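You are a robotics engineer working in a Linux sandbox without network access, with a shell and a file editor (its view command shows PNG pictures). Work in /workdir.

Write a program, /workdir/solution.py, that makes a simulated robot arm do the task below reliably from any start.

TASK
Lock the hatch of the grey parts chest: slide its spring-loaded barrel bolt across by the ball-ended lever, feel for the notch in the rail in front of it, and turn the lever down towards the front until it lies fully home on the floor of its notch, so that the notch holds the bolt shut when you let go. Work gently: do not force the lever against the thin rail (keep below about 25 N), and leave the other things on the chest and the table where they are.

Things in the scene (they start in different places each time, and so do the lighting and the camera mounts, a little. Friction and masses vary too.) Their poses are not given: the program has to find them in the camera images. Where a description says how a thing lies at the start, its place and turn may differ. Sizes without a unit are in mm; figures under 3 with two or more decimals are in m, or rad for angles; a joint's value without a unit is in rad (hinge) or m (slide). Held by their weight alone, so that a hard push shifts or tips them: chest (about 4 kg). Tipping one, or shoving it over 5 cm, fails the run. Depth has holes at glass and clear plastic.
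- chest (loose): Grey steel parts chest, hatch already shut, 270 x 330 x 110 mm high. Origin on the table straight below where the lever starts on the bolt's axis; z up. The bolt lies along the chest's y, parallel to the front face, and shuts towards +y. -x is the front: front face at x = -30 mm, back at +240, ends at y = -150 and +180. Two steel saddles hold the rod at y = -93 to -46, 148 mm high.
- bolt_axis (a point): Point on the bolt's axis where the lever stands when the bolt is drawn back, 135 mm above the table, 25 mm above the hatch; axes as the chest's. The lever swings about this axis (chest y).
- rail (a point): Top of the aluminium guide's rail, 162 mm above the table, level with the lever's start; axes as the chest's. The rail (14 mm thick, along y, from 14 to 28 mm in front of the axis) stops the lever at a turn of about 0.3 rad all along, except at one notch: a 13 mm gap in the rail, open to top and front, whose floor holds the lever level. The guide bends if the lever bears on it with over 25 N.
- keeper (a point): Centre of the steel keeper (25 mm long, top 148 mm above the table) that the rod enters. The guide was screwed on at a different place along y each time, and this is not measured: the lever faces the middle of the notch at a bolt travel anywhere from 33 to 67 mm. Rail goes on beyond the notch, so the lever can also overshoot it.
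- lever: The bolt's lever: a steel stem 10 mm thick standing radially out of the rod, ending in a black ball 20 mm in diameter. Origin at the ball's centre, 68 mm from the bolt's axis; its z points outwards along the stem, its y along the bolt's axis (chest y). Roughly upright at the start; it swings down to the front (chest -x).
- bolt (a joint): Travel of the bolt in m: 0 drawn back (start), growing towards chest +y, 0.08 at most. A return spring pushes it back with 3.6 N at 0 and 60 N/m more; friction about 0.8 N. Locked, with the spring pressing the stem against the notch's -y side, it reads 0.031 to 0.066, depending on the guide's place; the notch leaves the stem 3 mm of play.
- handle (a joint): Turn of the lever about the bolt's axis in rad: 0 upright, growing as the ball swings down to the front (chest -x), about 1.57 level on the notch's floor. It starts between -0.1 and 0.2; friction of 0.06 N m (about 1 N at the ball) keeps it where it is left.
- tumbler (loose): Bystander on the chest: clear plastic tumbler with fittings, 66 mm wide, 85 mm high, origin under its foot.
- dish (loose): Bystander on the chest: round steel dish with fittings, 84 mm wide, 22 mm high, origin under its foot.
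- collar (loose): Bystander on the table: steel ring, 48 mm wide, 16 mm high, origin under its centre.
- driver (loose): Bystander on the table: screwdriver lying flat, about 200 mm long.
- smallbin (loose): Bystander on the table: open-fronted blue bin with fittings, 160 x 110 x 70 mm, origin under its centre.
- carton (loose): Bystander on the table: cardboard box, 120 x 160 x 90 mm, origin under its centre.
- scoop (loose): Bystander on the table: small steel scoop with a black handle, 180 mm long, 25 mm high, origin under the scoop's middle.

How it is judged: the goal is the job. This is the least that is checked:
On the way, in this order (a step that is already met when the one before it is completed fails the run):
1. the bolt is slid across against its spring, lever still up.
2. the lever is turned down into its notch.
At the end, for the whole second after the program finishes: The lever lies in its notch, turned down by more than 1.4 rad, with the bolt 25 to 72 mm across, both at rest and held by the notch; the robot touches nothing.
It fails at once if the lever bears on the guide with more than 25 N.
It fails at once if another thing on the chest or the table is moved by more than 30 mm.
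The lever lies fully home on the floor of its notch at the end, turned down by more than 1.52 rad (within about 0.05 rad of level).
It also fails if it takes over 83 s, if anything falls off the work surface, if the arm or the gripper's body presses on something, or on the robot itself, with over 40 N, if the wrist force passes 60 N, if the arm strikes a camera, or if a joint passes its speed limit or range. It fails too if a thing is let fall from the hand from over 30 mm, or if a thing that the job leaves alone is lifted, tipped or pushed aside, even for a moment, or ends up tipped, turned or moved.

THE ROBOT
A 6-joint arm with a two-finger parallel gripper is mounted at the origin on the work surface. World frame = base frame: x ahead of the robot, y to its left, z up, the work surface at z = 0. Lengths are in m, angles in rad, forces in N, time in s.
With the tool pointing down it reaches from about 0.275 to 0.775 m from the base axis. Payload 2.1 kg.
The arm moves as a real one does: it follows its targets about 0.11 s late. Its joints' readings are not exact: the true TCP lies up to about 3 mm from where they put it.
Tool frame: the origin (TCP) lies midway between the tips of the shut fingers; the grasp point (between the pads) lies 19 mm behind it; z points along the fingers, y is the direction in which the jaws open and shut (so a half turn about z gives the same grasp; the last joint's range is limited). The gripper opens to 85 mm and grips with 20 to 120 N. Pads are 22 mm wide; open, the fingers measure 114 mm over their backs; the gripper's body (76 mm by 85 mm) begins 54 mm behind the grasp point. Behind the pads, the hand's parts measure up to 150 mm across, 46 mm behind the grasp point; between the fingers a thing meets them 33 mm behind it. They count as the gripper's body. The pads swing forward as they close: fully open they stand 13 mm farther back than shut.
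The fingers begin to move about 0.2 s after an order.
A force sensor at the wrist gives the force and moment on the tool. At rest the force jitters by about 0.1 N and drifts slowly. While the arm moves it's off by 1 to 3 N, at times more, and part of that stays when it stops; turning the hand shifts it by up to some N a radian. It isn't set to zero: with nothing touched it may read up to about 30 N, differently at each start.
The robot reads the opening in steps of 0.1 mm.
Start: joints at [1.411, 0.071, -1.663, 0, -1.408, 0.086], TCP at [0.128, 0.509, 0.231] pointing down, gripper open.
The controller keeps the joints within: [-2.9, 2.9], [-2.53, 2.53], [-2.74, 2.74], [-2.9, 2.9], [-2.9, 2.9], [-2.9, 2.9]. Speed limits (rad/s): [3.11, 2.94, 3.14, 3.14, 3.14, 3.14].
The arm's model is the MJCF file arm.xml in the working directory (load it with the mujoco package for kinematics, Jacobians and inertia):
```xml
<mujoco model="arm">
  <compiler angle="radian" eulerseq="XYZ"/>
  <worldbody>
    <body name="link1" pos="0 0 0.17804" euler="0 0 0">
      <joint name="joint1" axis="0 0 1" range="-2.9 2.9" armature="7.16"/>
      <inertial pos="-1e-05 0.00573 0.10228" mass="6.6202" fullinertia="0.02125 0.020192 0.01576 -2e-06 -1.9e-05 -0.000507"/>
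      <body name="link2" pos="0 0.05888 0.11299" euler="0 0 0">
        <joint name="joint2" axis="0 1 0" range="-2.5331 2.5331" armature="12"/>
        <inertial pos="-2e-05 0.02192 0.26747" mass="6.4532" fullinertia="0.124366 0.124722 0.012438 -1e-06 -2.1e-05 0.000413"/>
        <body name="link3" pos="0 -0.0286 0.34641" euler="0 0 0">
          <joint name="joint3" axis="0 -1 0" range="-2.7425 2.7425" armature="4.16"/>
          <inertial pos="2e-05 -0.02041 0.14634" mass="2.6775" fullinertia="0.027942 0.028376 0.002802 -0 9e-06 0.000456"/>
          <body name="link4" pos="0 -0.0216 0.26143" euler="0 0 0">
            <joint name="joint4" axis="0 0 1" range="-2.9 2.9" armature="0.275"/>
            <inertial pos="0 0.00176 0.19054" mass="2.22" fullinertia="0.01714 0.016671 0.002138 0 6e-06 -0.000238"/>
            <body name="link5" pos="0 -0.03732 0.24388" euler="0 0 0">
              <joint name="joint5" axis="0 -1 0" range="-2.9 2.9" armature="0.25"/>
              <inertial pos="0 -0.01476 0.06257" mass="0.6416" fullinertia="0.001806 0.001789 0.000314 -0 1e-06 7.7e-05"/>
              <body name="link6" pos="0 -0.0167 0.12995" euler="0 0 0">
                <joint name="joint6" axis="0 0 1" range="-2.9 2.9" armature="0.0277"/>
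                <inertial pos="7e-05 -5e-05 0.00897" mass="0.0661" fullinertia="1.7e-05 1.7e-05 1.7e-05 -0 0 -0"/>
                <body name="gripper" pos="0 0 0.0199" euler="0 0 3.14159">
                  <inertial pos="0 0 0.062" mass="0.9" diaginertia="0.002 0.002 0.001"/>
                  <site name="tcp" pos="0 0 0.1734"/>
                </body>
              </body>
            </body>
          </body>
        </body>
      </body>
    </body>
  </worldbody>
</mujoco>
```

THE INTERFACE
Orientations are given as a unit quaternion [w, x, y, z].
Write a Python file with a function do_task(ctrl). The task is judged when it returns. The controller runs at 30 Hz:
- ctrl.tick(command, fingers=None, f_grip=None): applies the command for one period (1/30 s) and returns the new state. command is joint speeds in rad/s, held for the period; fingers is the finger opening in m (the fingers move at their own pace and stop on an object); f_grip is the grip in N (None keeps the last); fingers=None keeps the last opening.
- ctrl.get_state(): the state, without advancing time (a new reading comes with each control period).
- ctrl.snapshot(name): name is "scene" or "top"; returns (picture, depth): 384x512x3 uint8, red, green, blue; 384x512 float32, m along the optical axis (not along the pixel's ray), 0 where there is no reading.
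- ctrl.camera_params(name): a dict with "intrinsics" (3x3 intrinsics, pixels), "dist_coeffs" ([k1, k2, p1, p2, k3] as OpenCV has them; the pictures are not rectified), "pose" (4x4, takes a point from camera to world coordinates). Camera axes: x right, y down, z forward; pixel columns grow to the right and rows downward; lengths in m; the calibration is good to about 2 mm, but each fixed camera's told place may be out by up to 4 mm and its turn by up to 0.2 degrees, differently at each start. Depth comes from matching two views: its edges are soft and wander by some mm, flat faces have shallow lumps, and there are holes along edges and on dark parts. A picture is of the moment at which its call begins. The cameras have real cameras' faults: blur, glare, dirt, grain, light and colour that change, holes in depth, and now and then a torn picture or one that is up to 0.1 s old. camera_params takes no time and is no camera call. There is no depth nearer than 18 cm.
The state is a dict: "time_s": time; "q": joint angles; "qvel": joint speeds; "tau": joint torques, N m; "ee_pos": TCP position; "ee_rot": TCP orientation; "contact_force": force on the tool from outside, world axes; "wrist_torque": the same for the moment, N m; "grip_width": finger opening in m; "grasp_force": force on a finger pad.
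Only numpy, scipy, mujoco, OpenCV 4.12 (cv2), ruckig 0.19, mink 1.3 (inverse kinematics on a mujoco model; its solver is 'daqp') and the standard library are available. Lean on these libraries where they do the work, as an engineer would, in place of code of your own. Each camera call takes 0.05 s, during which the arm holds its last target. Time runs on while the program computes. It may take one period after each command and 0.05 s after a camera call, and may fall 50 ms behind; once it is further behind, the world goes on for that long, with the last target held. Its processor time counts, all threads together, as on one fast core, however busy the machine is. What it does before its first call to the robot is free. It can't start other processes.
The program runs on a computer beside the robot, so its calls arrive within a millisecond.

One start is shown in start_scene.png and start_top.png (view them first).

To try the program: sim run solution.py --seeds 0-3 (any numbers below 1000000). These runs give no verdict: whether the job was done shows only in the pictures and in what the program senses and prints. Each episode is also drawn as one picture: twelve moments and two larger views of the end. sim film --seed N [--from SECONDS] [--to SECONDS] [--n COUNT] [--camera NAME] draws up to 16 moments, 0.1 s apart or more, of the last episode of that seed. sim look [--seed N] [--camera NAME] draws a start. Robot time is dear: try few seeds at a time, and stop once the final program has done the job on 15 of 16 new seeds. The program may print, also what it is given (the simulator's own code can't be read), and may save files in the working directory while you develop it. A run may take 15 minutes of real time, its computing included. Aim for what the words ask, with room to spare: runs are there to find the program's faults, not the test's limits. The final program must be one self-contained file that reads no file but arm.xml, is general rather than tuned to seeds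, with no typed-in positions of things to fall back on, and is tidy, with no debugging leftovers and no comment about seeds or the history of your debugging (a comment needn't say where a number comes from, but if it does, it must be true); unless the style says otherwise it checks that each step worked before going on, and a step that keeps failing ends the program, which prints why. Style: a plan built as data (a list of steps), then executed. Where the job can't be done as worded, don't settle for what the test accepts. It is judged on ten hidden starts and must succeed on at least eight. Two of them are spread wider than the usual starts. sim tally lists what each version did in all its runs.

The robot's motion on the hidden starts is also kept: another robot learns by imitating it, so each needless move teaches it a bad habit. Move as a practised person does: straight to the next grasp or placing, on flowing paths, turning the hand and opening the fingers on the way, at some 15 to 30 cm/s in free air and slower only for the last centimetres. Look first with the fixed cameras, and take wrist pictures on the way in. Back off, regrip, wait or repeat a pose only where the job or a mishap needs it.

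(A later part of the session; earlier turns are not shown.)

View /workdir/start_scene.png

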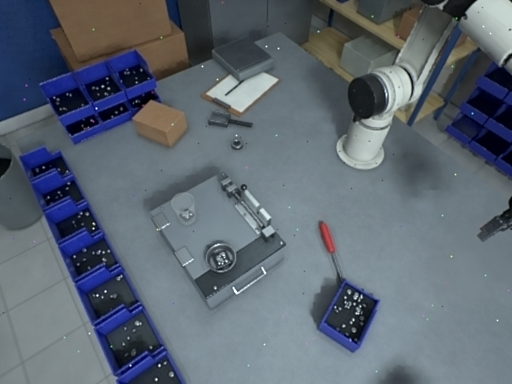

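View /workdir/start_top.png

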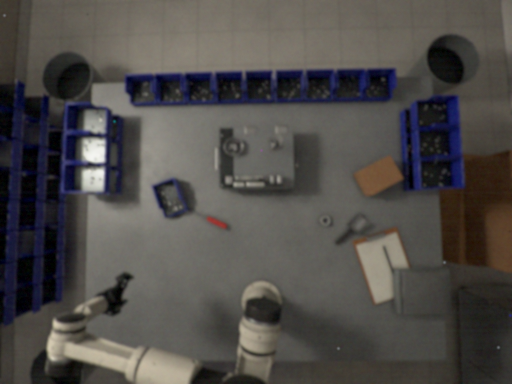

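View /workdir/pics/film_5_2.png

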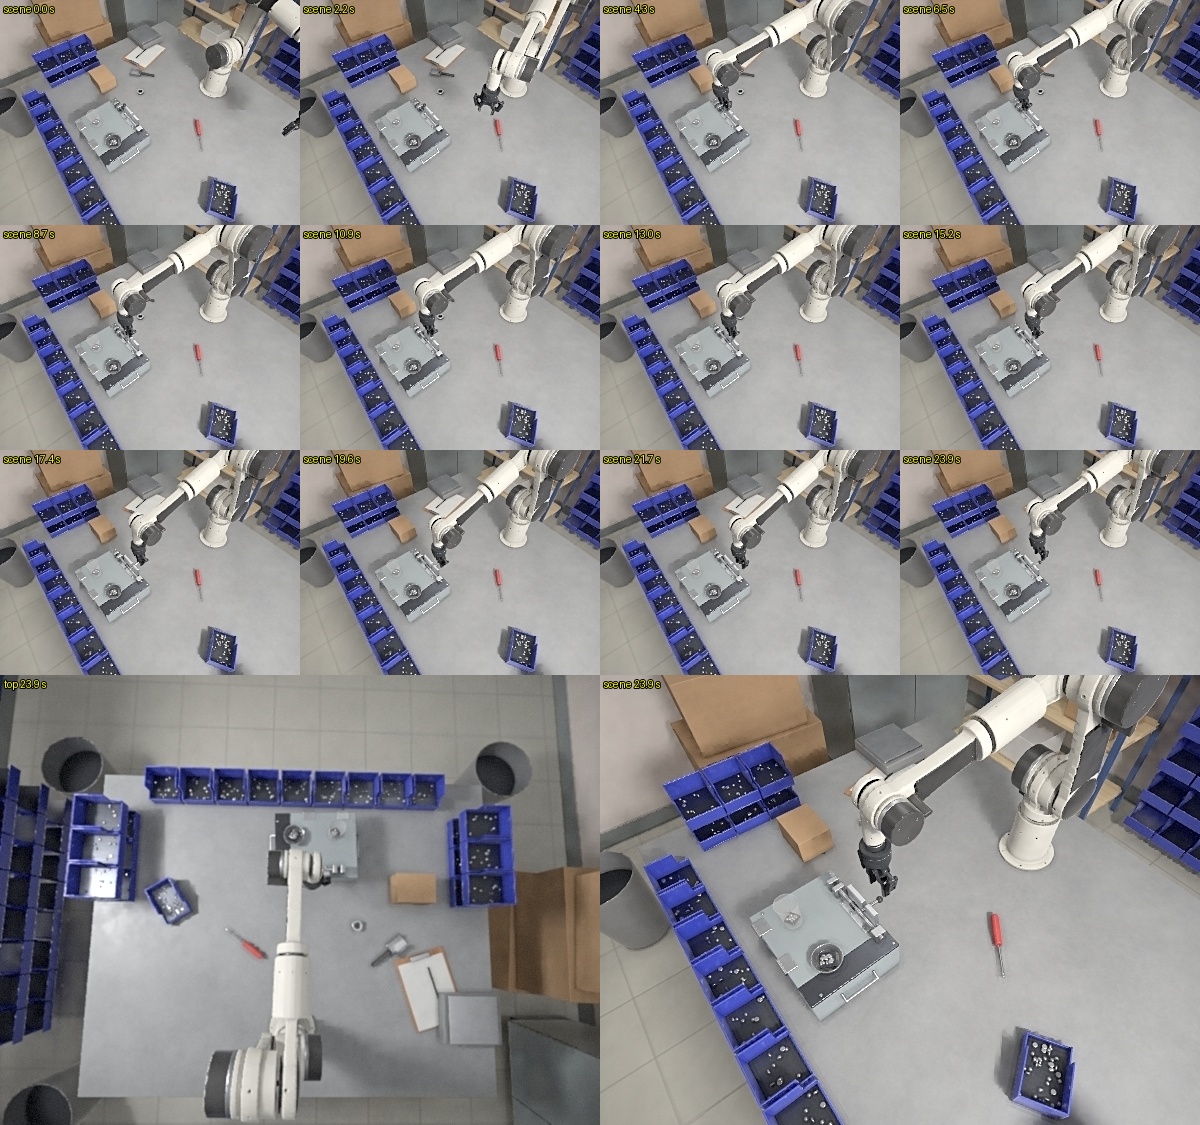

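```bash
cd /workdir; cat > solution.py <<'E'
"""Lock the parts chest: slide its barrel bolt across, feel for the notch, turn the lever home.

The fixed cameras give the chest's pose, the lever and a rough place for the notch. The hand
points down throughout and holds the ball with its jaws along the bolt, so one pad pushes
squarely against the spring and the ball swivels between the pads as the lever turns.
The rail, the notch and the notch's floor are found by touch.
"""
from collections import deque, namedtuple

import cv2
import mink
import mujoco
import numpy as np
import ruckig
from scipy.optimize import least_squares
from scipy.spatial.transform import Rotation, Slerp

DT = 1 / 30
ATTEMPTS = 3
UP = np.array([0.0, 0.0, 1.0])

# The chest, in its own frame. A box is a pair of opposite corners.
BODY = np.array([[-30, -150, 0], [240, 180, 110]]) / 1000
FITTINGS = np.array([[[-16, -93, 110], [16, -78, 148]],         # saddles
                     [[-16, -61, 110], [16, -46, 148]],
                     [[-16, 120, 110], [16, 145, 148]],         # keeper
                     [[-5, -100, 130], [5, 108, 140]]]) / 1000  # rod
RAIL = np.array([[[-28, -80, 110], [-14, -6.5, 162]],           # y from the notch's middle
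                 [[-28, 6.5, 110], [-14, 46, 162]]]) / 1000
BOLT_SPACE = np.array([[-80, -100, 110], [30, 145, 215]]) / 1000
AXIS_HEIGHT = 0.135
LEVER_LENGTH = 0.068
BALL_RADIUS = 0.010
STEM_RADIUS = 0.005
NOTCH_MIN, NOTCH_MAX = 0.033, 0.067
SPRING_PRELOAD, SPRING_RATE = 3.6, 60.0
RAIL_TURN = 0.33            # the stem leans on the rail, the fingers' give included
ENTERED_TURN = 0.55         # the stem is between the notch's sides
LEVEL_TURN = np.pi / 2

# The hand.
OPENING = 0.050
GRIP_FORCE = 20.0
BALL_DEPTH = 0.015          # from the fingertips back to the ball's centre
SENSOR_ARM = 0.175          # from the wrist sensor to the ball's centre
# The hand takes the ball a little towards +y, so the closing fingers slide the bolt rather than
# shove the chest, and a little towards the back, which is where the ball creeps on the pads.
GRIP_OFFSET = np.array([0.0015, 0.004, 0.0])

# Forces at the ball. The guide feels about two and a half times what friction leaves of them.
LEAN_FORCE = 4.6            # held on the rail while feeling along it
CONTACT_FORCE = 3.3         # below this, only friction resists the lever
FLOOR_FORCE = 2.5           # on the notch's floor, over and above friction
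SEAT_FORCE = 2.2            # share of the spring that is left to the notch's side
LEAN_LIMIT = 9.0
PUSH_LIMIT = 20.0
BUMP_LIMIT = 12.0           # on the hand, moving in free air

# Speeds.
AIR_SPEED = 0.28
WORK_SPEED = 0.08
FEEL_SPEED = 0.013
TOUCH_SPEED = 0.008
WORK_BRAKING = 0.15         # m/s^2
WORK_ACCELERATION = 0.3     # m/s^2
YIELD = 0.0008              # m/s of give for each newton of force error

FEEL_LEAD = 0.017           # feeling begins this far before the notch that the cameras saw
EDGE_TO_MIDDLE = 0.007      # travel from where the rail gives way to the notch's middle


class StepFailed(Exception):
    """A step's check did not hold; the message says why."""


def require(condition, why):
    if not condition:
        raise StepFailed(why)


def ticks(seconds, why):
    """Count control periods; a loop that uses them all up fails its step."""
    yield from range(round(seconds / DT))
    raise StepFailed(why)


def rot_z(angle):
    c, s = np.cos(angle), np.sin(angle)
    return np.array([[c, -s, 0.0], [s, c, 0.0], [0.0, 0.0, 1.0]])


def along_stem(turn):
    return np.array([-np.sin(turn), 0.0, np.cos(turn)])


def on_lever(travel, turn, radius=LEVER_LENGTH):
    """A point of the lever, in the chest's frame."""
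    return np.array([0.0, travel, AXIS_HEIGHT]) + radius * along_stem(turn)


# ---------------------------------------------------------------- vision

def hit_box(eye, rays, box):
    """Depth at which each ray (a column) meets the box; infinite for a miss."""
    a, b = (box - eye)[:, :, None] / rays
    near, far = np.minimum(a, b).max(0), np.maximum(a, b).min(0)
    return np.where(near < far, near, np.inf)


def hit_sphere(eye, rays, centre, radius):
    offset, square = centre - eye, (rays * rays).sum(0)
    closest = offset @ rays / square
    inside = radius ** 2 - offset @ offset + closest ** 2 * square
    return np.where(inside > 0, closest - np.sqrt(np.abs(inside) / square), np.inf)


class View:
    """A fixed camera's depth picture, averaged over a few frames and levelled on the table."""

    def __init__(self, ctrl, name, frames=3):
        self.name = name
        shots = np.array([ctrl.snapshot(name)[1] for _ in range(frames)])
        self.depth = shots.sum(0) / np.maximum((shots > 0).sum(0), 1)
        params = ctrl.camera_params(name)
        self.lens = params["intrinsics"], params["dist_coeffs"]
        self.axes, self.eye = params["pose"][:3, :3], params["pose"][:3, 3]
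        pixels = np.indices(self.depth.shape)[::-1].reshape(2, -1).T.astype(float)
        flat = cv2.undistortPoints(pixels[:, None], *self.lens).reshape(*self.depth.shape, 2)
        self.rays = flat @ self.axes[:, :2].T + self.axes[:, 2]
        points = self.points()
        table = (np.abs(points[:, 2]) < 0.03) & (np.hypot(points[:, 0], points[:, 1]) < 0.9)
        require(table.sum() > 1000, f"the {name} camera does not show the table")
        self.depth *= self.eye[2] / (self.eye[2] - np.median(points[table, 2]))

    def points(self):
        """World points of every second row and column."""
        depth, rays = self.depth[::2, ::2], self.rays[::2, ::2]
        return self.eye + (rays * depth[..., None])[depth > 0]


class Patch:
    """The part of a view that shows a box on the chest, for comparing with the chest's model."""

    def __init__(self, view, pose, box):
        corners = np.stack(np.meshgrid(*box.T), -1).reshape(-1, 3)
        world = corners @ rot_z(pose[2]).T + [pose[0], pose[1], 0.0]
        zero = np.zeros(3)
        pixels = cv2.projectPoints((world - view.eye) @ view.axes, zero, zero, *view.lens)[0][:, 0]
        left, top = np.maximum(pixels.min(0) - 6, 0).astype(int)
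        right, bottom = np.maximum(pixels.max(0) + 7, 0).astype(int)
        self.depth = view.depth[top:bottom, left:right]
        self.valid = self.depth > 0
        require(self.valid.sum() > 200, f"the {view.name} camera does not show the chest")
        self.rays = view.rays[top:bottom, left:right].reshape(-1, 3).T.copy()
        self.eye = view.eye

    def errors(self, pose, notch, lever=None):
        """Measured less modelled depth, for a chest pose (x, y, yaw) and a lever (travel, turn)."""
        axes = rot_z(pose[2])
        eye, rays = (self.eye - [pose[0], pose[1], 0.0]) @ axes, axes.T @ self.rays
        model = np.minimum(-eye[2] / rays[2], hit_box(eye, rays, BODY))
        near_bolt = np.isfinite(hit_box(eye, rays, BOLT_SPACE))
        rays = np.ascontiguousarray(rays[:, near_bolt])
        hits = [hit_box(eye, rays, box) for box in (*FITTINGS, *(RAIL + [0.0, notch, 0.0]))]
        if lever is not None:
            hits.append(hit_sphere(eye, rays, on_lever(*lever), BALL_RADIUS))
            hits += [hit_sphere(eye, rays, on_lever(*lever, radius), STEM_RADIUS)
                     for radius in np.arange(0.012, 0.06, 0.007)]
        model[near_bolt] = np.min([model[near_bolt], *hits], axis=0)
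        model = cv2.GaussianBlur(model.reshape(self.depth.shape), (0, 0), 1.0)
        return (self.depth - model)[self.valid]

    def misfit(self, *model):
        return np.hypot(self.errors(*model), 0.01).sum()


def search_chest(views):
    """Rough chest pose: match its lid, its outline and its bolt against a height map."""
    cell, corner, shape = 0.015, np.array([-0.3, -0.9]), (100, 120)
    points = np.vstack([view.points() for view in views])
    index = np.floor((points[:, :2] - corner) / cell).astype(int)
    inside = ((index >= 0) & (index < shape)).all(1)
    index, z = np.ravel_multi_index(index[inside].T, shape), points[inside, 2]

    def share(mask):
        total, count = (np.bincount(index, w, np.prod(shape)) for w in (mask, None))
        return (total / np.maximum(count, 1)).reshape(shape).astype(np.float32)

    lid_or_table = share(np.abs(z - BODY[1, 2]) < 0.012) - share(z < 0.08)
    raised = share((z > 0.13) & (z < 0.215))
    grid = np.stack(np.mgrid[-23:24, -23:24], -1) * cell
    centre, half = BODY.mean(0)[:2], np.ptp(BODY, axis=0)[:2] / 2
    matches = []
    for yaw in np.radians(np.arange(-180, 180, 6)):
        local = grid @ rot_z(yaw)[:2, :2]
        outside = (np.abs(local - centre) - half).max(-1)
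        bolt = (np.abs(local - [-0.005, 0.025]) < [0.025, 0.12]).all(-1)
        lid = ((outside < 0) & ~bolt).astype(np.float32) - ((outside > 0) & (outside < 0.04))
        score = (cv2.filter2D(lid_or_table, -1, lid, borderType=cv2.BORDER_CONSTANT)
                 + cv2.filter2D(raised, -1, np.float32(3 * bolt), borderType=cv2.BORDER_CONSTANT))
        best = np.unravel_index(score.argmax(), shape)
        matches.append((score.max(), *(corner + (np.array(best) + 0.5) * cell), yaw))
    return np.array(max(matches)[1:])


def fit_chest(view, rough):
    """Chest pose and notch as one camera sees them, by fitting the model to its depth."""
    patch = Patch(view, rough, BODY + [[-0.015, -0.015, 0.05], [0.015, 0.015, 0.05]])
    steps = np.array([0.002, 0.002, 0.012, 0.003])

    def errors(p):
        return patch.errors(p[:3], p[3])

    def slopes(p):
        return np.stack([errors(p + d) - errors(p - d) for d in np.diag(steps)], 1) / (2 * steps)

    fit = least_squares(errors, [*rough, (NOTCH_MIN + NOTCH_MAX) / 2], slopes, x_scale=10 * steps,
                        loss="soft_l1", f_scale=0.02, max_nfev=7)
    require(np.median(np.abs(fit.fun)) < 0.012, f"the {view.name} camera's depth fits no chest")
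    pose, patch = fit.x[:3], Patch(view, fit.x[:3], BOLT_SPACE)
    notch = min(np.arange(NOTCH_MIN, NOTCH_MAX + 0.001, 0.002), key=lambda n: patch.misfit(pose, n))
    return pose, notch


def fit_lever(views, poses, notch):
    """The lever's (travel, turn): either drawn back and up, or somewhere in the notch."""
    patches = [Patch(view, pose, BOLT_SPACE) for view, pose in zip(views, poses)]

    def misfit(lever):
        return sum(patch.misfit(pose, notch, lever) for patch, pose in zip(patches, poses))

    places = [(0.0, turn) for turn in np.arange(-0.1, RAIL_TURN, 0.02)]
    places += [(notch, turn) for turn in np.linspace(ENTERED_TURN, LEVEL_TURN, 14)]
    lever = min(places, key=misfit)
    require(misfit(lever) < misfit(None), "the cameras do not show the lever")
    return lever


# ---------------------------------------------------------------- motion

class Arm:
    """Turns tool poses into joint speeds, and reads the wrist sensor."""

    def __init__(self, ctrl):
        self.ctrl = ctrl
        self.target = mink.Configuration(mujoco.MjModel.from_xml_path("arm.xml"))
        self.tool = mink.FrameTask("tcp", "site", position_cost=1.0, orientation_cost=0.3)
        self.limits = [mink.ConfigurationLimit(self.target.model),
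                       mink.VelocityLimit(self.target.model,
                                          {f"joint{i}": 2.0 for i in range(1, 7)})]
        self.state = ctrl.get_state()
        self.target.update(self.state["q"])
        pose = self.target.get_transform_frame_to_world("tcp", "site")
        self.position, self.axes = pose.translation(), pose.rotation().as_matrix()
        self.fingers = None
        self.wrenches = deque([self.raw_wrench()], maxlen=4)
        self.tare()

    def raw_wrench(self):
        return np.concatenate([self.state["contact_force"], self.state["wrist_torque"]])

    def tare(self):
        self.zero = np.mean(self.wrenches, axis=0)

    def ball_force(self):
        """Force of the ball on the hand. Sideways, the moments give it with far less noise."""
        wrench = self.raw_wrench() - self.zero
        return np.array([-wrench[4] / SENSOR_ARM, wrench[3] / SENSOR_ARM, wrench[2]])

    def step(self, position=None, axes=None):
        """One control period towards the given pose; what is not given is kept."""
        self.position = self.position if position is None else position
        self.axes = self.axes if axes is None else axes
        self.tool.set_target(mink.SE3.from_rotation_and_translation(
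            mink.SO3.from_matrix(self.axes), self.position))
        speeds = mink.solve_ik(self.target, [self.tool], DT, "daqp", 1e-6, limits=self.limits)
        self.target.integrate_inplace(speeds, DT)
        self.state = self.ctrl.tick(speeds, self.fingers, GRIP_FORCE)
        self.wrenches.append(self.raw_wrench())

    def fly(self, corner, goal, axes):
        """Move through free air to the goal in one sweep, rounding the corner on the way."""
        before, after = (corner + (end - corner) * min(0.7, 0.1 / np.linalg.norm(end - corner))
                         for end in (self.position, goal))
        u = np.linspace(0, 1, 60)[:, None]
        bend = (1 - u) ** 2 * before + 2 * u * (1 - u) * corner + u ** 2 * after
        path = np.vstack([self.position, bend, goal])
        distance = np.r_[0, np.cumsum(np.linalg.norm(np.diff(path, axis=0), axis=1))]
        turning = Slerp([0, 1], Rotation.from_matrix([self.axes, axes]))

        move, timing = ruckig.InputParameter(1), ruckig.Trajectory(1)
        move.current_position, move.target_position = [0.0], [distance[-1]]
        move.max_velocity, move.max_jerk = [AIR_SPEED], [3.0]
        move.max_acceleration, move.min_acceleration = [0.7], [-0.35]
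        ruckig.Ruckig(1).calculate(move, timing)

        forces = deque([self.state["contact_force"]], maxlen=15)
        for time in np.arange(DT, timing.duration + DT, DT):
            done = timing.at_time(min(time, timing.duration))[0][0]
            self.step(np.array([np.interp(done, distance, column) for column in path.T]),
                      turning(np.clip(done / distance[-2], 0, 1)).as_matrix())
            forces.append(self.state["contact_force"])
            require(np.linalg.norm(forces[-1] - forces[0]) < BUMP_LIMIT, "the hand met something")


def closing_speed(distance, final_speed):
    """Speed from which the hand can still brake to the final speed within the distance."""
    return min(WORK_SPEED, np.sqrt(final_speed ** 2 + 2 * WORK_BRAKING * max(distance, 0.0)))


class HeldLever:
    """Moves the hand in the lever's own coordinates, giving way along the stem.

    `aim` is the commanded (travel, turn, radius); `travel` and `turn` are where the hand is.
    `push` is the hand's force along the bolt, `lean` its force towards turning the lever down.
    """

    def __init__(self, arm, chest_axes, travel, turn):
        self.arm, self.axes = arm, chest_axes
        self.aim = np.array([travel, turn, LEVER_LENGTH])
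        self.speeds = np.zeros(2)
        self.anchor()

    def anchor(self):
        self.origin = self.arm.position - self.axes @ on_lever(*self.aim)
        self.sense()

    def correct_turn(self, true_turn):
        """Shift the arc's centre so that the lever's present turn reads as given."""
        self.aim[1] += true_turn - self.turn
        self.anchor()

    def sense(self):
        x, self.travel, z = (self.arm.state["ee_pos"] - self.origin) @ self.axes
        self.turn = np.arctan2(-x, z - AXIS_HEIGHT)
        force = self.arm.ball_force() @ self.axes
        self.push = -force[1]
        self.lean = -force @ along_stem(self.turn + np.pi / 2)
        self.stem_force = force @ along_stem(self.turn)
        self.spring = SPRING_PRELOAD + SPRING_RATE * self.travel

    def held(self):
        return abs(self.arm.state["grip_width"] - 2 * BALL_RADIUS) < 0.005

    def drive(self, slide_speed, turn_speed):
        """One control period at the given speeds of the ball, along the bolt and around it."""
        change = WORK_ACCELERATION * DT
        self.speeds += np.clip([slide_speed, turn_speed] - self.speeds, -change, change)
        give = np.clip(YIELD * self.stem_force, -0.01, 0.01)
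        self.aim += np.array([self.speeds[0], self.speeds[1] / LEVER_LENGTH, give]) * DT
        self.arm.step(self.origin + self.axes @ on_lever(*self.aim))
        self.sense()

    def move(self, slide_speed, turn_speed):
        """As drive, and check that the ball is still held and that nothing is forced."""
        self.drive(slide_speed, turn_speed)
        require(self.held(), "the ball slipped from the fingers")
        require(self.lean < LEAN_LIMIT, "the lever bears too hard on the guide")
        require(self.push < PUSH_LIMIT, "the bolt is stuck")

    def lean_speed(self):
        """Turning speed that holds the lean force."""
        return YIELD * (LEAN_FORCE - self.lean)

    def seat_speed(self):
        """Sliding speed that lets the spring rest the stem on the notch's -y side."""
        return np.clip(YIELD * (self.spring - SEAT_FORCE - self.push), -0.006, 0.006)


# ---------------------------------------------------------------- the job

class Job:
    """The steps of the plan, and what they learn on the way."""

    def __init__(self, ctrl):
        self.ctrl, self.arm = ctrl, Arm(ctrl)
        self.home = self.arm.position, self.arm.axes
        self.lever = None
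        self.trust_notch = True

    def look(self):
        views = [View(self.ctrl, name) for name in ("scene", "top")]
        rough = search_chest(views)
        poses, notches = zip(*(fit_chest(view, rough) for view in views))
        require((np.ptp(poses, axis=0) < [0.025, 0.025, 0.08]).all(),
                "the cameras disagree about the chest")
        x, y, yaw = np.mean(poses, axis=0)
        self.chest_origin, self.chest_axes = np.array([x, y, 0.0]), rot_z(yaw)
        self.scene_pose, self.notch = poses[0], np.mean(notches)
        self.feel_from = (min(notches) if self.trust_notch else NOTCH_MIN) - FEEL_LEAD
        self.seen_travel, self.seen_turn = fit_lever(views, poses, self.notch)
        self.in_notch = self.seen_travel > 0
        self.floor_doubt = 0.2

    def reach(self):
        ball = on_lever(self.seen_travel, self.seen_turn)
        goal = self.chest_origin + self.chest_axes @ (ball + GRIP_OFFSET) - BALL_DEPTH * UP
        # Of the two equal grasps, take the one that the arm's swing brings the hand nearest to.
        swing = np.arctan2(*goal[1::-1]) - np.arctan2(*self.arm.position[1::-1])
        side = np.copysign(1.0, rot_z(swing) @ self.arm.axes[:, 0] @ self.chest_axes[:, 0])
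        self.arm.fingers = OPENING
        above = np.r_[goal[:2], AXIS_HEIGHT + LEVER_LENGTH + 0.05]
        self.arm.fly(above, goal, self.chest_axes @ np.diag([side, -side, -1.0]))

    def grip(self):
        arm = self.arm
        arm.fingers = 0.0
        for _ in range(6):      # the arm settles before the fingers begin to move
            arm.step()
        arm.tare()
        require(np.linalg.norm(arm.state["ee_pos"] - arm.position) < 0.005,
                "the hand did not reach the ball")
        for _ in ticks(1.5, "the fingers did not close on the ball"):
            arm.step()
            if arm.state["grasp_force"] > 0.7 * GRIP_FORCE:
                break
        self.lever = HeldLever(arm, self.chest_axes, self.seen_travel + GRIP_OFFSET[1],
                               self.seen_turn)
        require(self.lever.held(), "the fingers missed the ball")

    def slide(self):
        """Slide to just short of the notch, tipping the lever onto the rail on the way."""
        lever, on_rail = self.lever, False
        for _ in ticks(6.0, "the lever did not come to the rail"):
            to_go = self.feel_from - lever.aim[0]
            to_rail = (RAIL_TURN - 0.13 - lever.aim[1]) * LEVER_LENGTH
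            on_rail = on_rail or lever.lean > CONTACT_FORCE
            self.in_notch = lever.turn > ENTERED_TURN
            if self.in_notch or (on_rail and to_go <= 0):
                break
            lever.move(closing_speed(to_go, FEEL_SPEED) if to_go > 0 else 0.0,
                       lever.lean_speed() if on_rail else closing_speed(to_rail, TOUCH_SPEED))

    def feel(self):
        """Slide on, leaning lightly on the rail, until it gives way."""
        lever, leaning = self.lever, False
        for _ in ticks(8.0, "the bolt does not slide"):
            lever.move(FEEL_SPEED, lever.lean_speed())
            require(lever.travel < NOTCH_MAX + 0.005, "no notch was felt along the rail")
            leaning = leaning or lever.lean > CONTACT_FORCE + 0.5
            if leaning and lever.lean < CONTACT_FORCE:
                break
        lever.correct_turn(RAIL_TURN)
        self.notch, self.floor_doubt = lever.travel + EDGE_TO_MIDDLE, 0.03

    def enter(self):
        """Bring the stem to the notch's middle while letting it sink in."""
        lever = self.lever
        for _ in ticks(5.0, "the lever did not go into the notch"):
            to_go = self.notch - lever.travel
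            slide = min(FEEL_SPEED, 3.0 * to_go, 2 * YIELD * (lever.spring + 8.0 - lever.push))
            sink = TOUCH_SPEED if to_go > 0.003 else 2 * TOUCH_SPEED
            lever.move(slide, sink if lever.lean < CONTACT_FORCE else lever.lean_speed())
            if lever.turn > ENTERED_TURN:
                break
        self.in_notch = True

    def turn_down(self):
        """Swing the lever down, slowing for the floor, and press it gently home."""
        lever, leans, pressed = self.lever, deque(maxlen=20), 0
        for _ in ticks(8.0, "the lever found no floor"):
            leans.append(lever.lean)
            friction = np.median(leans)
            to_floor = (LEVEL_TURN - self.floor_doubt - lever.aim[1]) * LEVER_LENGTH
            if to_floor < 0 and lever.lean > friction + FLOOR_FORCE / 2:
                pressed += 1
                leans.pop()
            else:
                pressed = 0
            if pressed > 8:
                break
            lever.move(lever.seat_speed(),
                       YIELD * (friction + FLOOR_FORCE - lever.lean) if pressed
                       else closing_speed(to_floor, TOUCH_SPEED))
            require(lever.turn < LEVEL_TURN + 0.3, "the lever found no floor")
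        require(lever.turn > LEVEL_TURN - self.floor_doubt, "the lever stopped short of level")

    def let_go(self):
        self.lever, self.arm.fingers = None, OPENING
        for _ in ticks(1.5, "the fingers did not open"):
            self.arm.step()
            if self.arm.state["grip_width"] > 2 * BALL_RADIUS + 0.012:
                break

    def withdraw(self):
        """Up off the ball and towards the front, out of the scene camera's way."""
        corner = self.arm.position + 0.07 * UP
        self.arm.fly(corner, corner + self.chest_axes @ [-0.04, 0.0, 0.02], self.arm.axes)

    def confirm(self):
        view = View(self.ctrl, "scene")
        _, turn = fit_lever([view], [self.scene_pose], self.notch)
        require(turn > LEVEL_TURN - 0.2, "the lever did not stay down")

    def start_over(self):
        """Ease the bolt back unless the notch holds it, let go, and clear the cameras' view."""
        lever, self.trust_notch = self.lever, False
        if lever is not None:
            ease_to = lever.aim[1] - 0.03 if lever.turn > ENTERED_TURN else 0.1
            for _ in range(round(4.0 / DT)):
                to_ease = (ease_to - lever.aim[1]) * LEVER_LENGTH
                to_slide = 0.0 if lever.turn > RAIL_TURN else GRIP_OFFSET[1] - lever.aim[0]
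                if not lever.held() or max(abs(to_ease), abs(to_slide)) < 0.001:
                    break
                lever.drive(*np.clip([3 * to_slide, 5 * to_ease], -0.05, 0.05))
        position, axes = self.home
        if np.linalg.norm(self.arm.position - position) > 0.01:
            self.let_go()
            height = max(self.arm.position[2] + 0.03, AXIS_HEIGHT + LEVER_LENGTH + 0.1)
            self.arm.fly(np.r_[self.arm.position[:2], height], position, axes)


Step = namedtuple("Step", "name action skip_in_notch", defaults=[False])

PLAN = [
    Step("find the chest and its lever", Job.look),
    Step("reach for the ball", Job.reach),
    Step("grip the ball", Job.grip),
    Step("slide the bolt across", Job.slide, skip_in_notch=True),
    Step("feel for the notch", Job.feel, skip_in_notch=True),
    Step("lead the lever into the notch", Job.enter, skip_in_notch=True),
    Step("turn the lever home", Job.turn_down),
    Step("let go", Job.let_go),
    Step("withdraw", Job.withdraw),
    Step("see that the lever stays down", Job.confirm),
]
RECOVERY = [Step("start over", Job.start_over)]


def do_task(ctrl):
    job = Job(ctrl)
    for attempt in range(ATTEMPTS):
        try:
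            for step in (RECOVERY + PLAN if attempt else PLAN):
                if not (step.skip_in_notch and job.in_notch):
                    step.action(job)
        except StepFailed as failure:
            print(f"Could not {step.name}: {failure}.")
        else:
            print("The hatch is locked.")
            return
    print(f"Gave up after {ATTEMPTS} attempts.")
E
cat > dev/offline.py <<'E'
import sys,pickle,time,glob,numpy as np
sys.path.insert(0,'.')
import solution as S, cv2
cv2.setNumThreads(1)
np.set_printoptions(precision=4,suppress=True,linewidth=200)
class C:
    def __init__(s,d,k=0): s.d=d;s.k={'scene':k,'top':k}
    def snapshot(s,n): s.k[n]+=1;return s.d[n]['shots'][(s.k[n]-1)%len(s.d[n]['shots'])]
    def camera_params(s,n): return s.d[n]['par']
if __name__=='__main__':
  for f in sorted(glob.glob('data/g_*.pkl')):
    d=pickle.load(open(f,'rb'));print(f)
    for k,fr in ((0,3),(0,1),(2,1),(4,1)) if len(sys.argv)>1 else ((0,3),):
        c=C(d,k);T=[time.process_time()];t=lambda:T.append(time.process_time())
        vs=[S.View(c,n,fr) for n in('scene','top')];t()
        r=S.search_chest(vs);t()
        ps,ns=zip(*(S.fit_chest(v,r) for v in vs));t()
        l=S.fit_lever(vs,ps,np.mean(ns));t()
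        print('  ',r,ps[0],ps[1],np.array(ns),np.array(l),np.array([S.fit_lever([v],[p],np.mean(ns))[1] for v,p in zip(vs,ps)]),np.diff(T).round(2))
E
OMP_NUM_THREADS=1 OPENBLAS_NUM_THREADS=1 python3 dev/offline.py all
```

```text
data/g_37ea07.pkl
   [ 0.6375 -0.1125  0.1047] [ 0.6385 -0.0937  0.0438] [ 0.6444 -0.1008  0.0371] [0.043 0.047] [0.   0.04] [0.02 0.12] [0.16 0.35 0.27 0.14]
   [ 0.6375 -0.1125  0.1047] [ 0.6387 -0.0944  0.046 ] [ 0.6443 -0.1009  0.0377] [0.047 0.047] [0.   0.06] [0.04 0.12] [0.09 0.28 0.26 0.14]
   [ 0.6375 -0.1125  0.1047] [ 0.6387 -0.0941  0.0449] [ 0.6446 -0.1014  0.039 ] [0.047 0.047] [0.   0.04] [0.02 0.14] [0.07 0.29 0.24 0.15]
   [ 0.6375 -0.1125  0.1047] [ 0.6387 -0.0949  0.0456] [ 0.6445 -0.1012  0.0385] [0.045 0.045] [0.   0.06] [0.06 0.16] [0.08 0.29 0.25 0.14]
data/g_4fcf5d.pkl
   [0.6375 0.0975 0.1047] [0.6454 0.0916 0.1387] [0.6413 0.0958 0.1394] [0.045 0.045] [0.   0.16] [0.16 0.18] [0.07 0.3  0.29 0.16]
   [0.6375 0.0975 0.1047] [0.6453 0.0918 0.1381] [0.6409 0.0961 0.1382] [0.045 0.045] [0.   0.16] [0.16 0.14] [0.07 0.29 0.31 0.17]
   [0.6375 0.0975 0.1047] [0.6458 0.0911 0.141 ] [0.6414 0.0962 0.1336] [0.045 0.045] [0.   0.14] [0.14 0.18] [0.07 0.3  0.28 0.17]
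   [0.6375 0.0975 0.1047] [0.6458 0.0914 0.1408] [0.6417 0.0955 0.1393] [0.045 0.045] [0.   0.16] [0.16 0.16] [0.06 0.2  0.24 0.13]
data/g_ac1abd.pkl
   [ 0.6225 -0.0975  0.3142] [ 0.6152 -0.0899  0.2747] [ 0.6157 -0.0942  0.2791] [0.047 0.047] [0.   0.08] [0.06 0.08] [0.07 0.21 0.26 0.1 ]
   [ 0.6225 -0.0975  0.3142] [ 0.6154 -0.0903  0.2743] [ 0.6158 -0.0952  0.28  ] [0.047 0.047] [0.   0.08] [0.08 0.06] [0.06 0.21 0.25 0.13]
   [ 0.6225 -0.0975  0.3142] [ 0.6151 -0.0902  0.2733] [ 0.6157 -0.0942  0.2794] [0.043 0.047] [0.   0.08] [0.06 0.08] [0.07 0.23 0.25 0.1 ]
   [ 0.6225 -0.0975  0.3142] [ 0.6149 -0.0911  0.2791] [ 0.6158 -0.0942  0.2819] [0.045 0.047] [0.   0.06] [0.06 0.08] [0.06 0.21 0.21 0.12]
data/g_d9dc53.pkl
   [ 0.5925 -0.1575 -0.3142] [ 0.5901 -0.1477 -0.3151] [ 0.5985 -0.1444 -0.3203] [0.063 0.063] [ 0.   -0.02] [ 0.   -0.08] [0.08 0.28 0.26 0.12]
   [ 0.5925 -0.1575 -0.3142] [ 0.59   -0.1475 -0.3158] [ 0.599  -0.1442 -0.3238] [0.063 0.063] [ 0.   -0.04] [ 0.   -0.08] [0.07 0.28 0.26 0.12]
   [ 0.5925 -0.1575 -0.3142] [ 0.5898 -0.1477 -0.3144] [ 0.598  -0.1444 -0.3185] [0.063 0.059] [ 0.   -0.04] [ 0.   -0.06] [0.07 0.27 0.26 0.12]
   [ 0.5925 -0.1575 -0.3142] [ 0.5899 -0.1464 -0.3212] [ 0.5985 -0.1449 -0.3177] [0.063 0.063] [ 0.   -0.02] [-0.02 -0.06] [0.07 0.28 0.25 0.13]
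```

```bash
cd /workdir; cat > dev/suffix.py <<'E'

import pickle, hashlib
_do=do_task
def do_task(ctrl):
    log=[];cur={'ph':'','job':None};shots={'scene':[],'top':[]}
    class W:
        def __getattr__(s,n): return getattr(ctrl,n)
        def snapshot(s,n):
            r=ctrl.snapshot(n);shots[n].append(r);return r
        def tick(s,*a):
            j=cur['job'];lv=j.lever
            st=ctrl.tick(*a)
            log.append(dict(st,ph=cur['ph'],cmd=j.arm.position.copy(),zero=j.arm.zero,lv=None if lv is None else (*lv.aim,lv.travel,lv.turn,lv.push,lv.lean,lv.stem_force,lv.spring)))
            return st
    def wrap(st):
        def f(job):
            cur['ph']=st.action.__name__;cur['job']=job
            if 'HOOK' in globals(): HOOK(cur['ph'],job)
            st.action(job)
            if cur['ph']=='look': cur['seen']=dict(o=job.chest_origin,C=job.chest_axes,notch=job.notch,turn=job.seen_turn)
            if cur['ph']=='feel': cur['felt']=job.notch
        return Step(st.name,f,*st[2:])
    PLAN[:]=[wrap(s) for s in PLAN];RECOVERY[:]=[wrap(s) for s in RECOVERY]
    try: _do(W())
    finally:
        h=hashlib.md5(np.asarray(ctrl.camera_params('scene')['pose']).tobytes()).hexdigest()[:6]
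        print('log',h)
        pickle.dump(dict(log=log,seen=cur.get('seen'),felt=cur.get('felt')),open(f'data/l_{h}.pkl','wb'))
        pickle.dump({n:dict(par=ctrl.camera_params(n),shots=shots[n]) for n in shots},open(f'data/s_{h}.pkl','wb'))
E
cat > dev/show.py <<'E'
import pickle,sys,numpy as np,cv2
def summary(h):
    d=pickle.load(open(f'data/l_{h}.pkl','rb'));L=d['log'];s=d['seen'];C=s['C']
    ph=[l['ph'] for l in L];P=lambda n:[l for l in L if l['ph']==n and l['lv']];A=lambda n:np.array([l['lv'] for l in P(n)])
    out=f"{h} o{s['o'][:2].round(3)} yaw{np.arctan2(C[1,0],C[0,0]):5.2f} th0 {s['turn']:.2f} notch seen {s['notch']*1e3:.0f}"
    try:
        a,f,e,t=A('slide'),A('feel'),A('enter'),A('turn_down')
        out+=f" felt {d['felt']*1e3:.1f} end {t[-1,3]*1e3:.1f} | railturn {f[-1,4]:.2f} feel {len(f)/30:.1f}s lean max sl {a[:,6].max():.1f} fe {f[:,6].max():.1f} en {e[:,6].max():.1f} td {t[:,6].max():.1f} fric {np.median(t[:,6]):.1f} | side en {(e[:,5]-e[:,8]).max():.1f} push {f[:,5].max():.1f} | stem {abs(np.r_[a,f,e,t][:,7]).max():.1f} floor {t[-1,4]:.3f} r {t[-1,2]*1e3:.1f} T {L[-1]['time_s']:.1f}"
        def off(ls): 
            w=np.array([np.r_[l['contact_force'],l['wrist_torque']]-l['zero'] for l in ls]).mean(0);return w[5]/((w[3:]@C)[0]/.175)*1e3
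        out+=f" xoff {off(P('feel')):.0f}>{off(P('turn_down')[-25:]):.0f}"
    except Exception as ex: out+=repr(ex)
    print(out);return L
def plot(L,h):
    W,H=850,420;im=np.full((H,W,3),255,np.uint8);K=[l for l in L if l['lv']]
    if not K: return im
    t=np.array([l['time_s'] for l in K]);a=np.array([l['lv'] for l in K]);x=(t-t[0])/max(9,t[-1]-t[0])*(W-40)+30
    Y=lambda v:H-80-v*22
    for v in range(-2,16,2): cv2.line(im,(30,int(Y(v))),(W,int(Y(v))),(225,225,225));cv2.putText(im,str(v),(2,int(Y(v))),0,.4,(0,0,0))
    for i in range(len(K)):
        if i==0 or K[i]['ph']!=K[i-1]['ph']: cv2.line(im,(int(x[i]),0),(int(x[i]),H),(150,150,150));cv2.putText(im,f"{K[i]['ph']} {t[i]:.1f}",(int(x[i])+2,H-8),0,.4,(0,0,0))
    for k,(n,v,c) in enumerate((('lean',a[:,6],(0,0,255)),('push',a[:,5],(0,150,0)),('stem',a[:,7],(255,150,0)),('travel/5mm',a[:,3]*200,(0,0,0)),('turn*8',a[:,4]*8,(200,0,200)),('spring',a[:,8],(150,220,150)))):
        cv2.polylines(im,[np.c_[x,Y(v)].astype(np.int32)],False,c,1,cv2.LINE_AA);cv2.putText(im,n,(100+k*100,12),0,.45,c)
    cv2.putText(im,h,(35,12),0,.45,(0,0,0));return im
ims=[plot(summary(h),h) for h in sys.argv[1:]]
if len(ims)%2: ims.append(ims[0]*0)
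cv2.imwrite('pics/plot.png',np.vstack([np.hstack(ims[i:i+2]) for i in range(0,len(ims),2)]))
E
cat > dev/go.sh <<'E'
#!/bin/bash
cd /workdir; cat solution.py $2 dev/suffix.py > dev/run.py
sim run dev/run.py --seeds $1 | tee dev/out.txt | grep -v "printed:"
python3 dev/show.py $(grep -o 'log [0-9a-f]\{6\}' dev/out.txt | cut -c5-)
E
chmod +x dev/go.sh; dev/go.sh 0-3
```

View /workdir/pics/plot.png

```text
seed 0: ran (14.96 s, 0.41 s of it while the program computed)
  peaks (forces smoothed over 0.04 s; joint_speed as a share of its limit): {'wrist_N': 12.29, 'joint_speed': 0.22}
    The hatch is locked.
    log d9dc53
seed 1: ran (13.0 s, 0.32 s of it while the program computed)
  peaks (forces smoothed over 0.04 s; joint_speed as a share of its limit): {'wrist_N': 11.07, 'joint_speed': 0.19}
    The hatch is locked.
    log 4fcf5d
seed 2: ran (13.39 s, 0.28 s of it while the program computed)
  peaks (forces smoothed over 0.04 s; joint_speed as a share of its limit): {'wrist_N': 11.48, 'joint_speed': 0.21}
    The hatch is locked.
    log 37ea07
seed 3: ran (14.04 s, 0.19 s of it while the program computed)
  peaks (forces smoothed over 0.04 s; joint_speed as a share of its limit): {'wrist_N': 11.6, 'joint_speed': 0.22}
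    The hatch is locked.
    log ac1abd
seed 0 drawn, picture: /workdir/pics/film_9_0.png
seed 1 drawn, picture: /workdir/pics/film_9_1.png
seed 2 drawn, picture: /workdir/pics/film_9_2.png
seed 3 drawn, picture: /workdir/pics/film_9_3.png
4 run
d9dc53 o[ 0.594 -0.146] yaw-0.32 th0 -0.04 notch seen 64 felt 62.7 end 61.8 | railturn 0.43 feel 1.0s lean max sl 3.1 fe 4.9 en 3.1 td 5.0 fric 1.9 | side en 1.7 push 11.9 | stem 7.5 floor 1.658 r 72.7 T 13.4 xoff 2>11
4fcf5d o[0.643 0.094] yaw 0.14 th0 0.16 notch seen 45 felt 39.0 end 37.9 | railturn 0.37 feel 0.6s lean max sl 3.1 fe 4.8 en 3.2 td 5.4 fric 1.7 | side en 2.2 push 10.1 | stem 8.9 floor 1.642 r 70.9 T 11.5 xoff -1>5
37ea07 o[ 0.641 -0.097] yaw 0.04 th0 0.06 notch seen 47 felt 43.8 end 42.6 | railturn 0.32 feel 0.8s lean max sl 3.3 fe 4.4 en 3.2 td 6.1 fric 1.7 | side en 2.5 push 10.9 | stem 7.7 floor 1.640 r 70.6 T 11.9 xoff -7>-3
ac1abd o[ 0.615 -0.092] yaw 0.28 th0 0.06 notch seen 46 felt 48.7 end 47.0 | railturn 0.34 feel 1.3s lean max sl 3.1 fe 4.8 en 2.6 td 5.7 fric 1.8 | side en 1.5 push 11.0 | stem 7.6 floor 1.645 r 70.6 T 12.5 xoff -8>2
```

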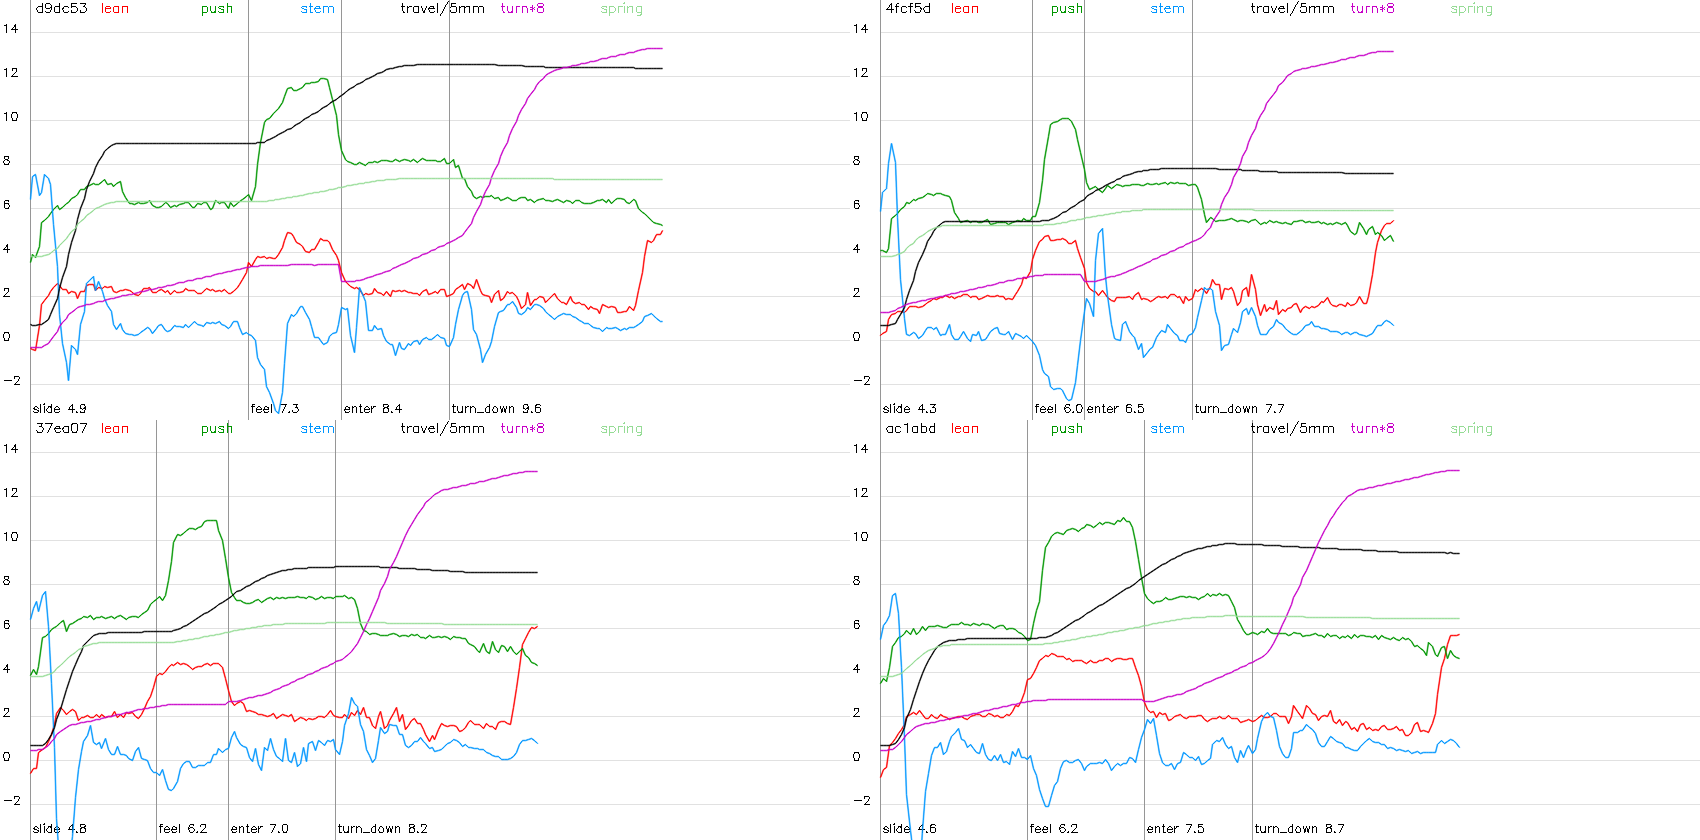

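```bash
cd /workdir; python3 - <<'E'
s=open('solution.py').read()
def rep(a,b):
    global s
    assert s.count(a)==1,a
    s=s.replace(a,b)
rep("LEAN_FORCE = 4.6 ","LEAN_FORCE = 5.2 ")
rep("CONTACT_FORCE = 3.3 ","CONTACT_FORCE = 3.7 ")
rep("""FLOOR_FORCE = 2.5           # on the notch's floor, over and above friction
""","""FLOOR_TOUCH = 1.2           # over and above friction: the floor is first felt,
FLOOR_HOME = 2.5            # the lever counts as home,
FLOOR_FORCE = 3.2           # and the force that is aimed at
""")
rep("RAIL_TURN = 0.33 ","RAIL_TURN = 0.33 ")
rep("self.scene_pose, self.notch = poses[0], np.mean(notches)","self.scene_pose, self.seen_notch = poses[0], np.mean(notches)")
rep("fit_lever(views, poses, self.notch)","fit_lever(views, poses, self.seen_notch)")
rep("[self.scene_pose], self.notch)","[self.scene_pose], self.seen_notch)")
rep("(RAIL_TURN - 0.13 - lever.aim[1])","(RAIL_TURN - 0.12 - lever.aim[1])")
rep("closing_speed(to_rail, TOUCH_SPEED))","closing_speed(to_rail, FEEL_SPEED))")
a=s.index("        lever, leans, pressed =");b=s.index("    def let_go")
s=s[:a]+'''        lever, home = self.lever, 0
        free_leans = deque([lever.lean], maxlen=20)
        for _ in ticks(8.0, "the lever did not settle on the floor"):
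            to_floor = (LEVEL_TURN - self.floor_doubt - lever.aim[1]) * LEVER_LENGTH
            load = lever.lean - np.median(free_leans)
            if to_floor < 0 and load > FLOOR_TOUCH:
                speed = YIELD * (FLOOR_FORCE - load)
            else:
                speed = closing_speed(to_floor, TOUCH_SPEED)
                free_leans.append(lever.lean)
            home = home + 1 if to_floor < 0 and load > FLOOR_HOME else 0
            if home > 6:
                break
            lever.move(lever.seat_speed(), speed)
            require(lever.turn < LEVEL_TURN + 0.3, "the lever found no floor")
        require(lever.turn > LEVEL_TURN - self.floor_doubt, "the lever stopped short of level")

'''+s[b:]
open('solution.py','w').write(s)
E
sed -i 's/notch=job.notch,turn/notch=job.seen_notch,turn/' dev/suffix.py
# stress: 9 mm extra error across the pads, one way then the other
cat > dev/h_xp.py <<'E'
def HOOK(ph,job):
    if ph=='reach': job.chest_origin=job.chest_origin+job.chest_axes@[-.007,0,0]
E
cat > dev/h_xm.py <<'E'
def HOOK(ph,job):
    if ph=='reach': job.chest_origin=job.chest_origin+job.chest_axes@[.007,0,0]
E
dev/go.sh 0 dev/h_xp.py; cp pics/plot.png pics/plot_a.png; dev/go.sh 2 dev/h_xm.py; python3 dev/show.py d9dc53 37ea07 >/dev/null; sim film --seed 2 --camera foo
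```

View /workdir/pics/plot.png

```text
seed 0: ran (34.68 s, 0.8 s of it while the program computed)
  peaks (forces smoothed over 0.04 s; joint_speed as a share of its limit): {'wrist_N': 16.16, 'joint_speed': 0.62}
    Could not slide the bolt across: the ball slipped from the fingers.
    Could not see that the lever stays down: the cameras do not show the lever.
    Could not turn the lever home: the lever bears too hard on the guide.
    Gave up after 3 attempts.
    log d9dc53
seed 0 drawn, picture: /workdir/pics/film_10_0.png
1 run
d9dc53 o[ 0.594 -0.146] yaw-0.32 th0 1.49 notch seen 63 felt 62.4 end 64.8 | railturn 0.34 feel 3.3s lean max sl 3.6 fe 6.6 en 3.1 td 8.0 fric 1.9 | side en 2.1 push 14.9 | stem 7.4 floor 1.485 r 68.3 T 33.4 xoff 5>9
seed 2: ran (29.95 s, 0.98 s of it while the program computed)
  peaks (forces smoothed over 0.04 s; joint_speed as a share of its limit): {'wrist_N': 17.94, 'joint_speed': 0.56}
    Could not grip the ball: the fingers missed the ball.
    Could not feel for the notch: the ball slipped from the fingers.
    Could not lead the lever into the notch: the ball slipped from the fingers.
    Gave up after 3 attempts.
    log 37ea07
seed 2 drawn, picture: /workdir/pics/film_11_2.png
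1 run
37ea07 o[ 0.642 -0.097] yaw 0.04 th0 0.30 notch seen 47IndexError('too many indices for array: array is 1-dimensional, but 2 were indexed')
refused: cameras: scene, top
```

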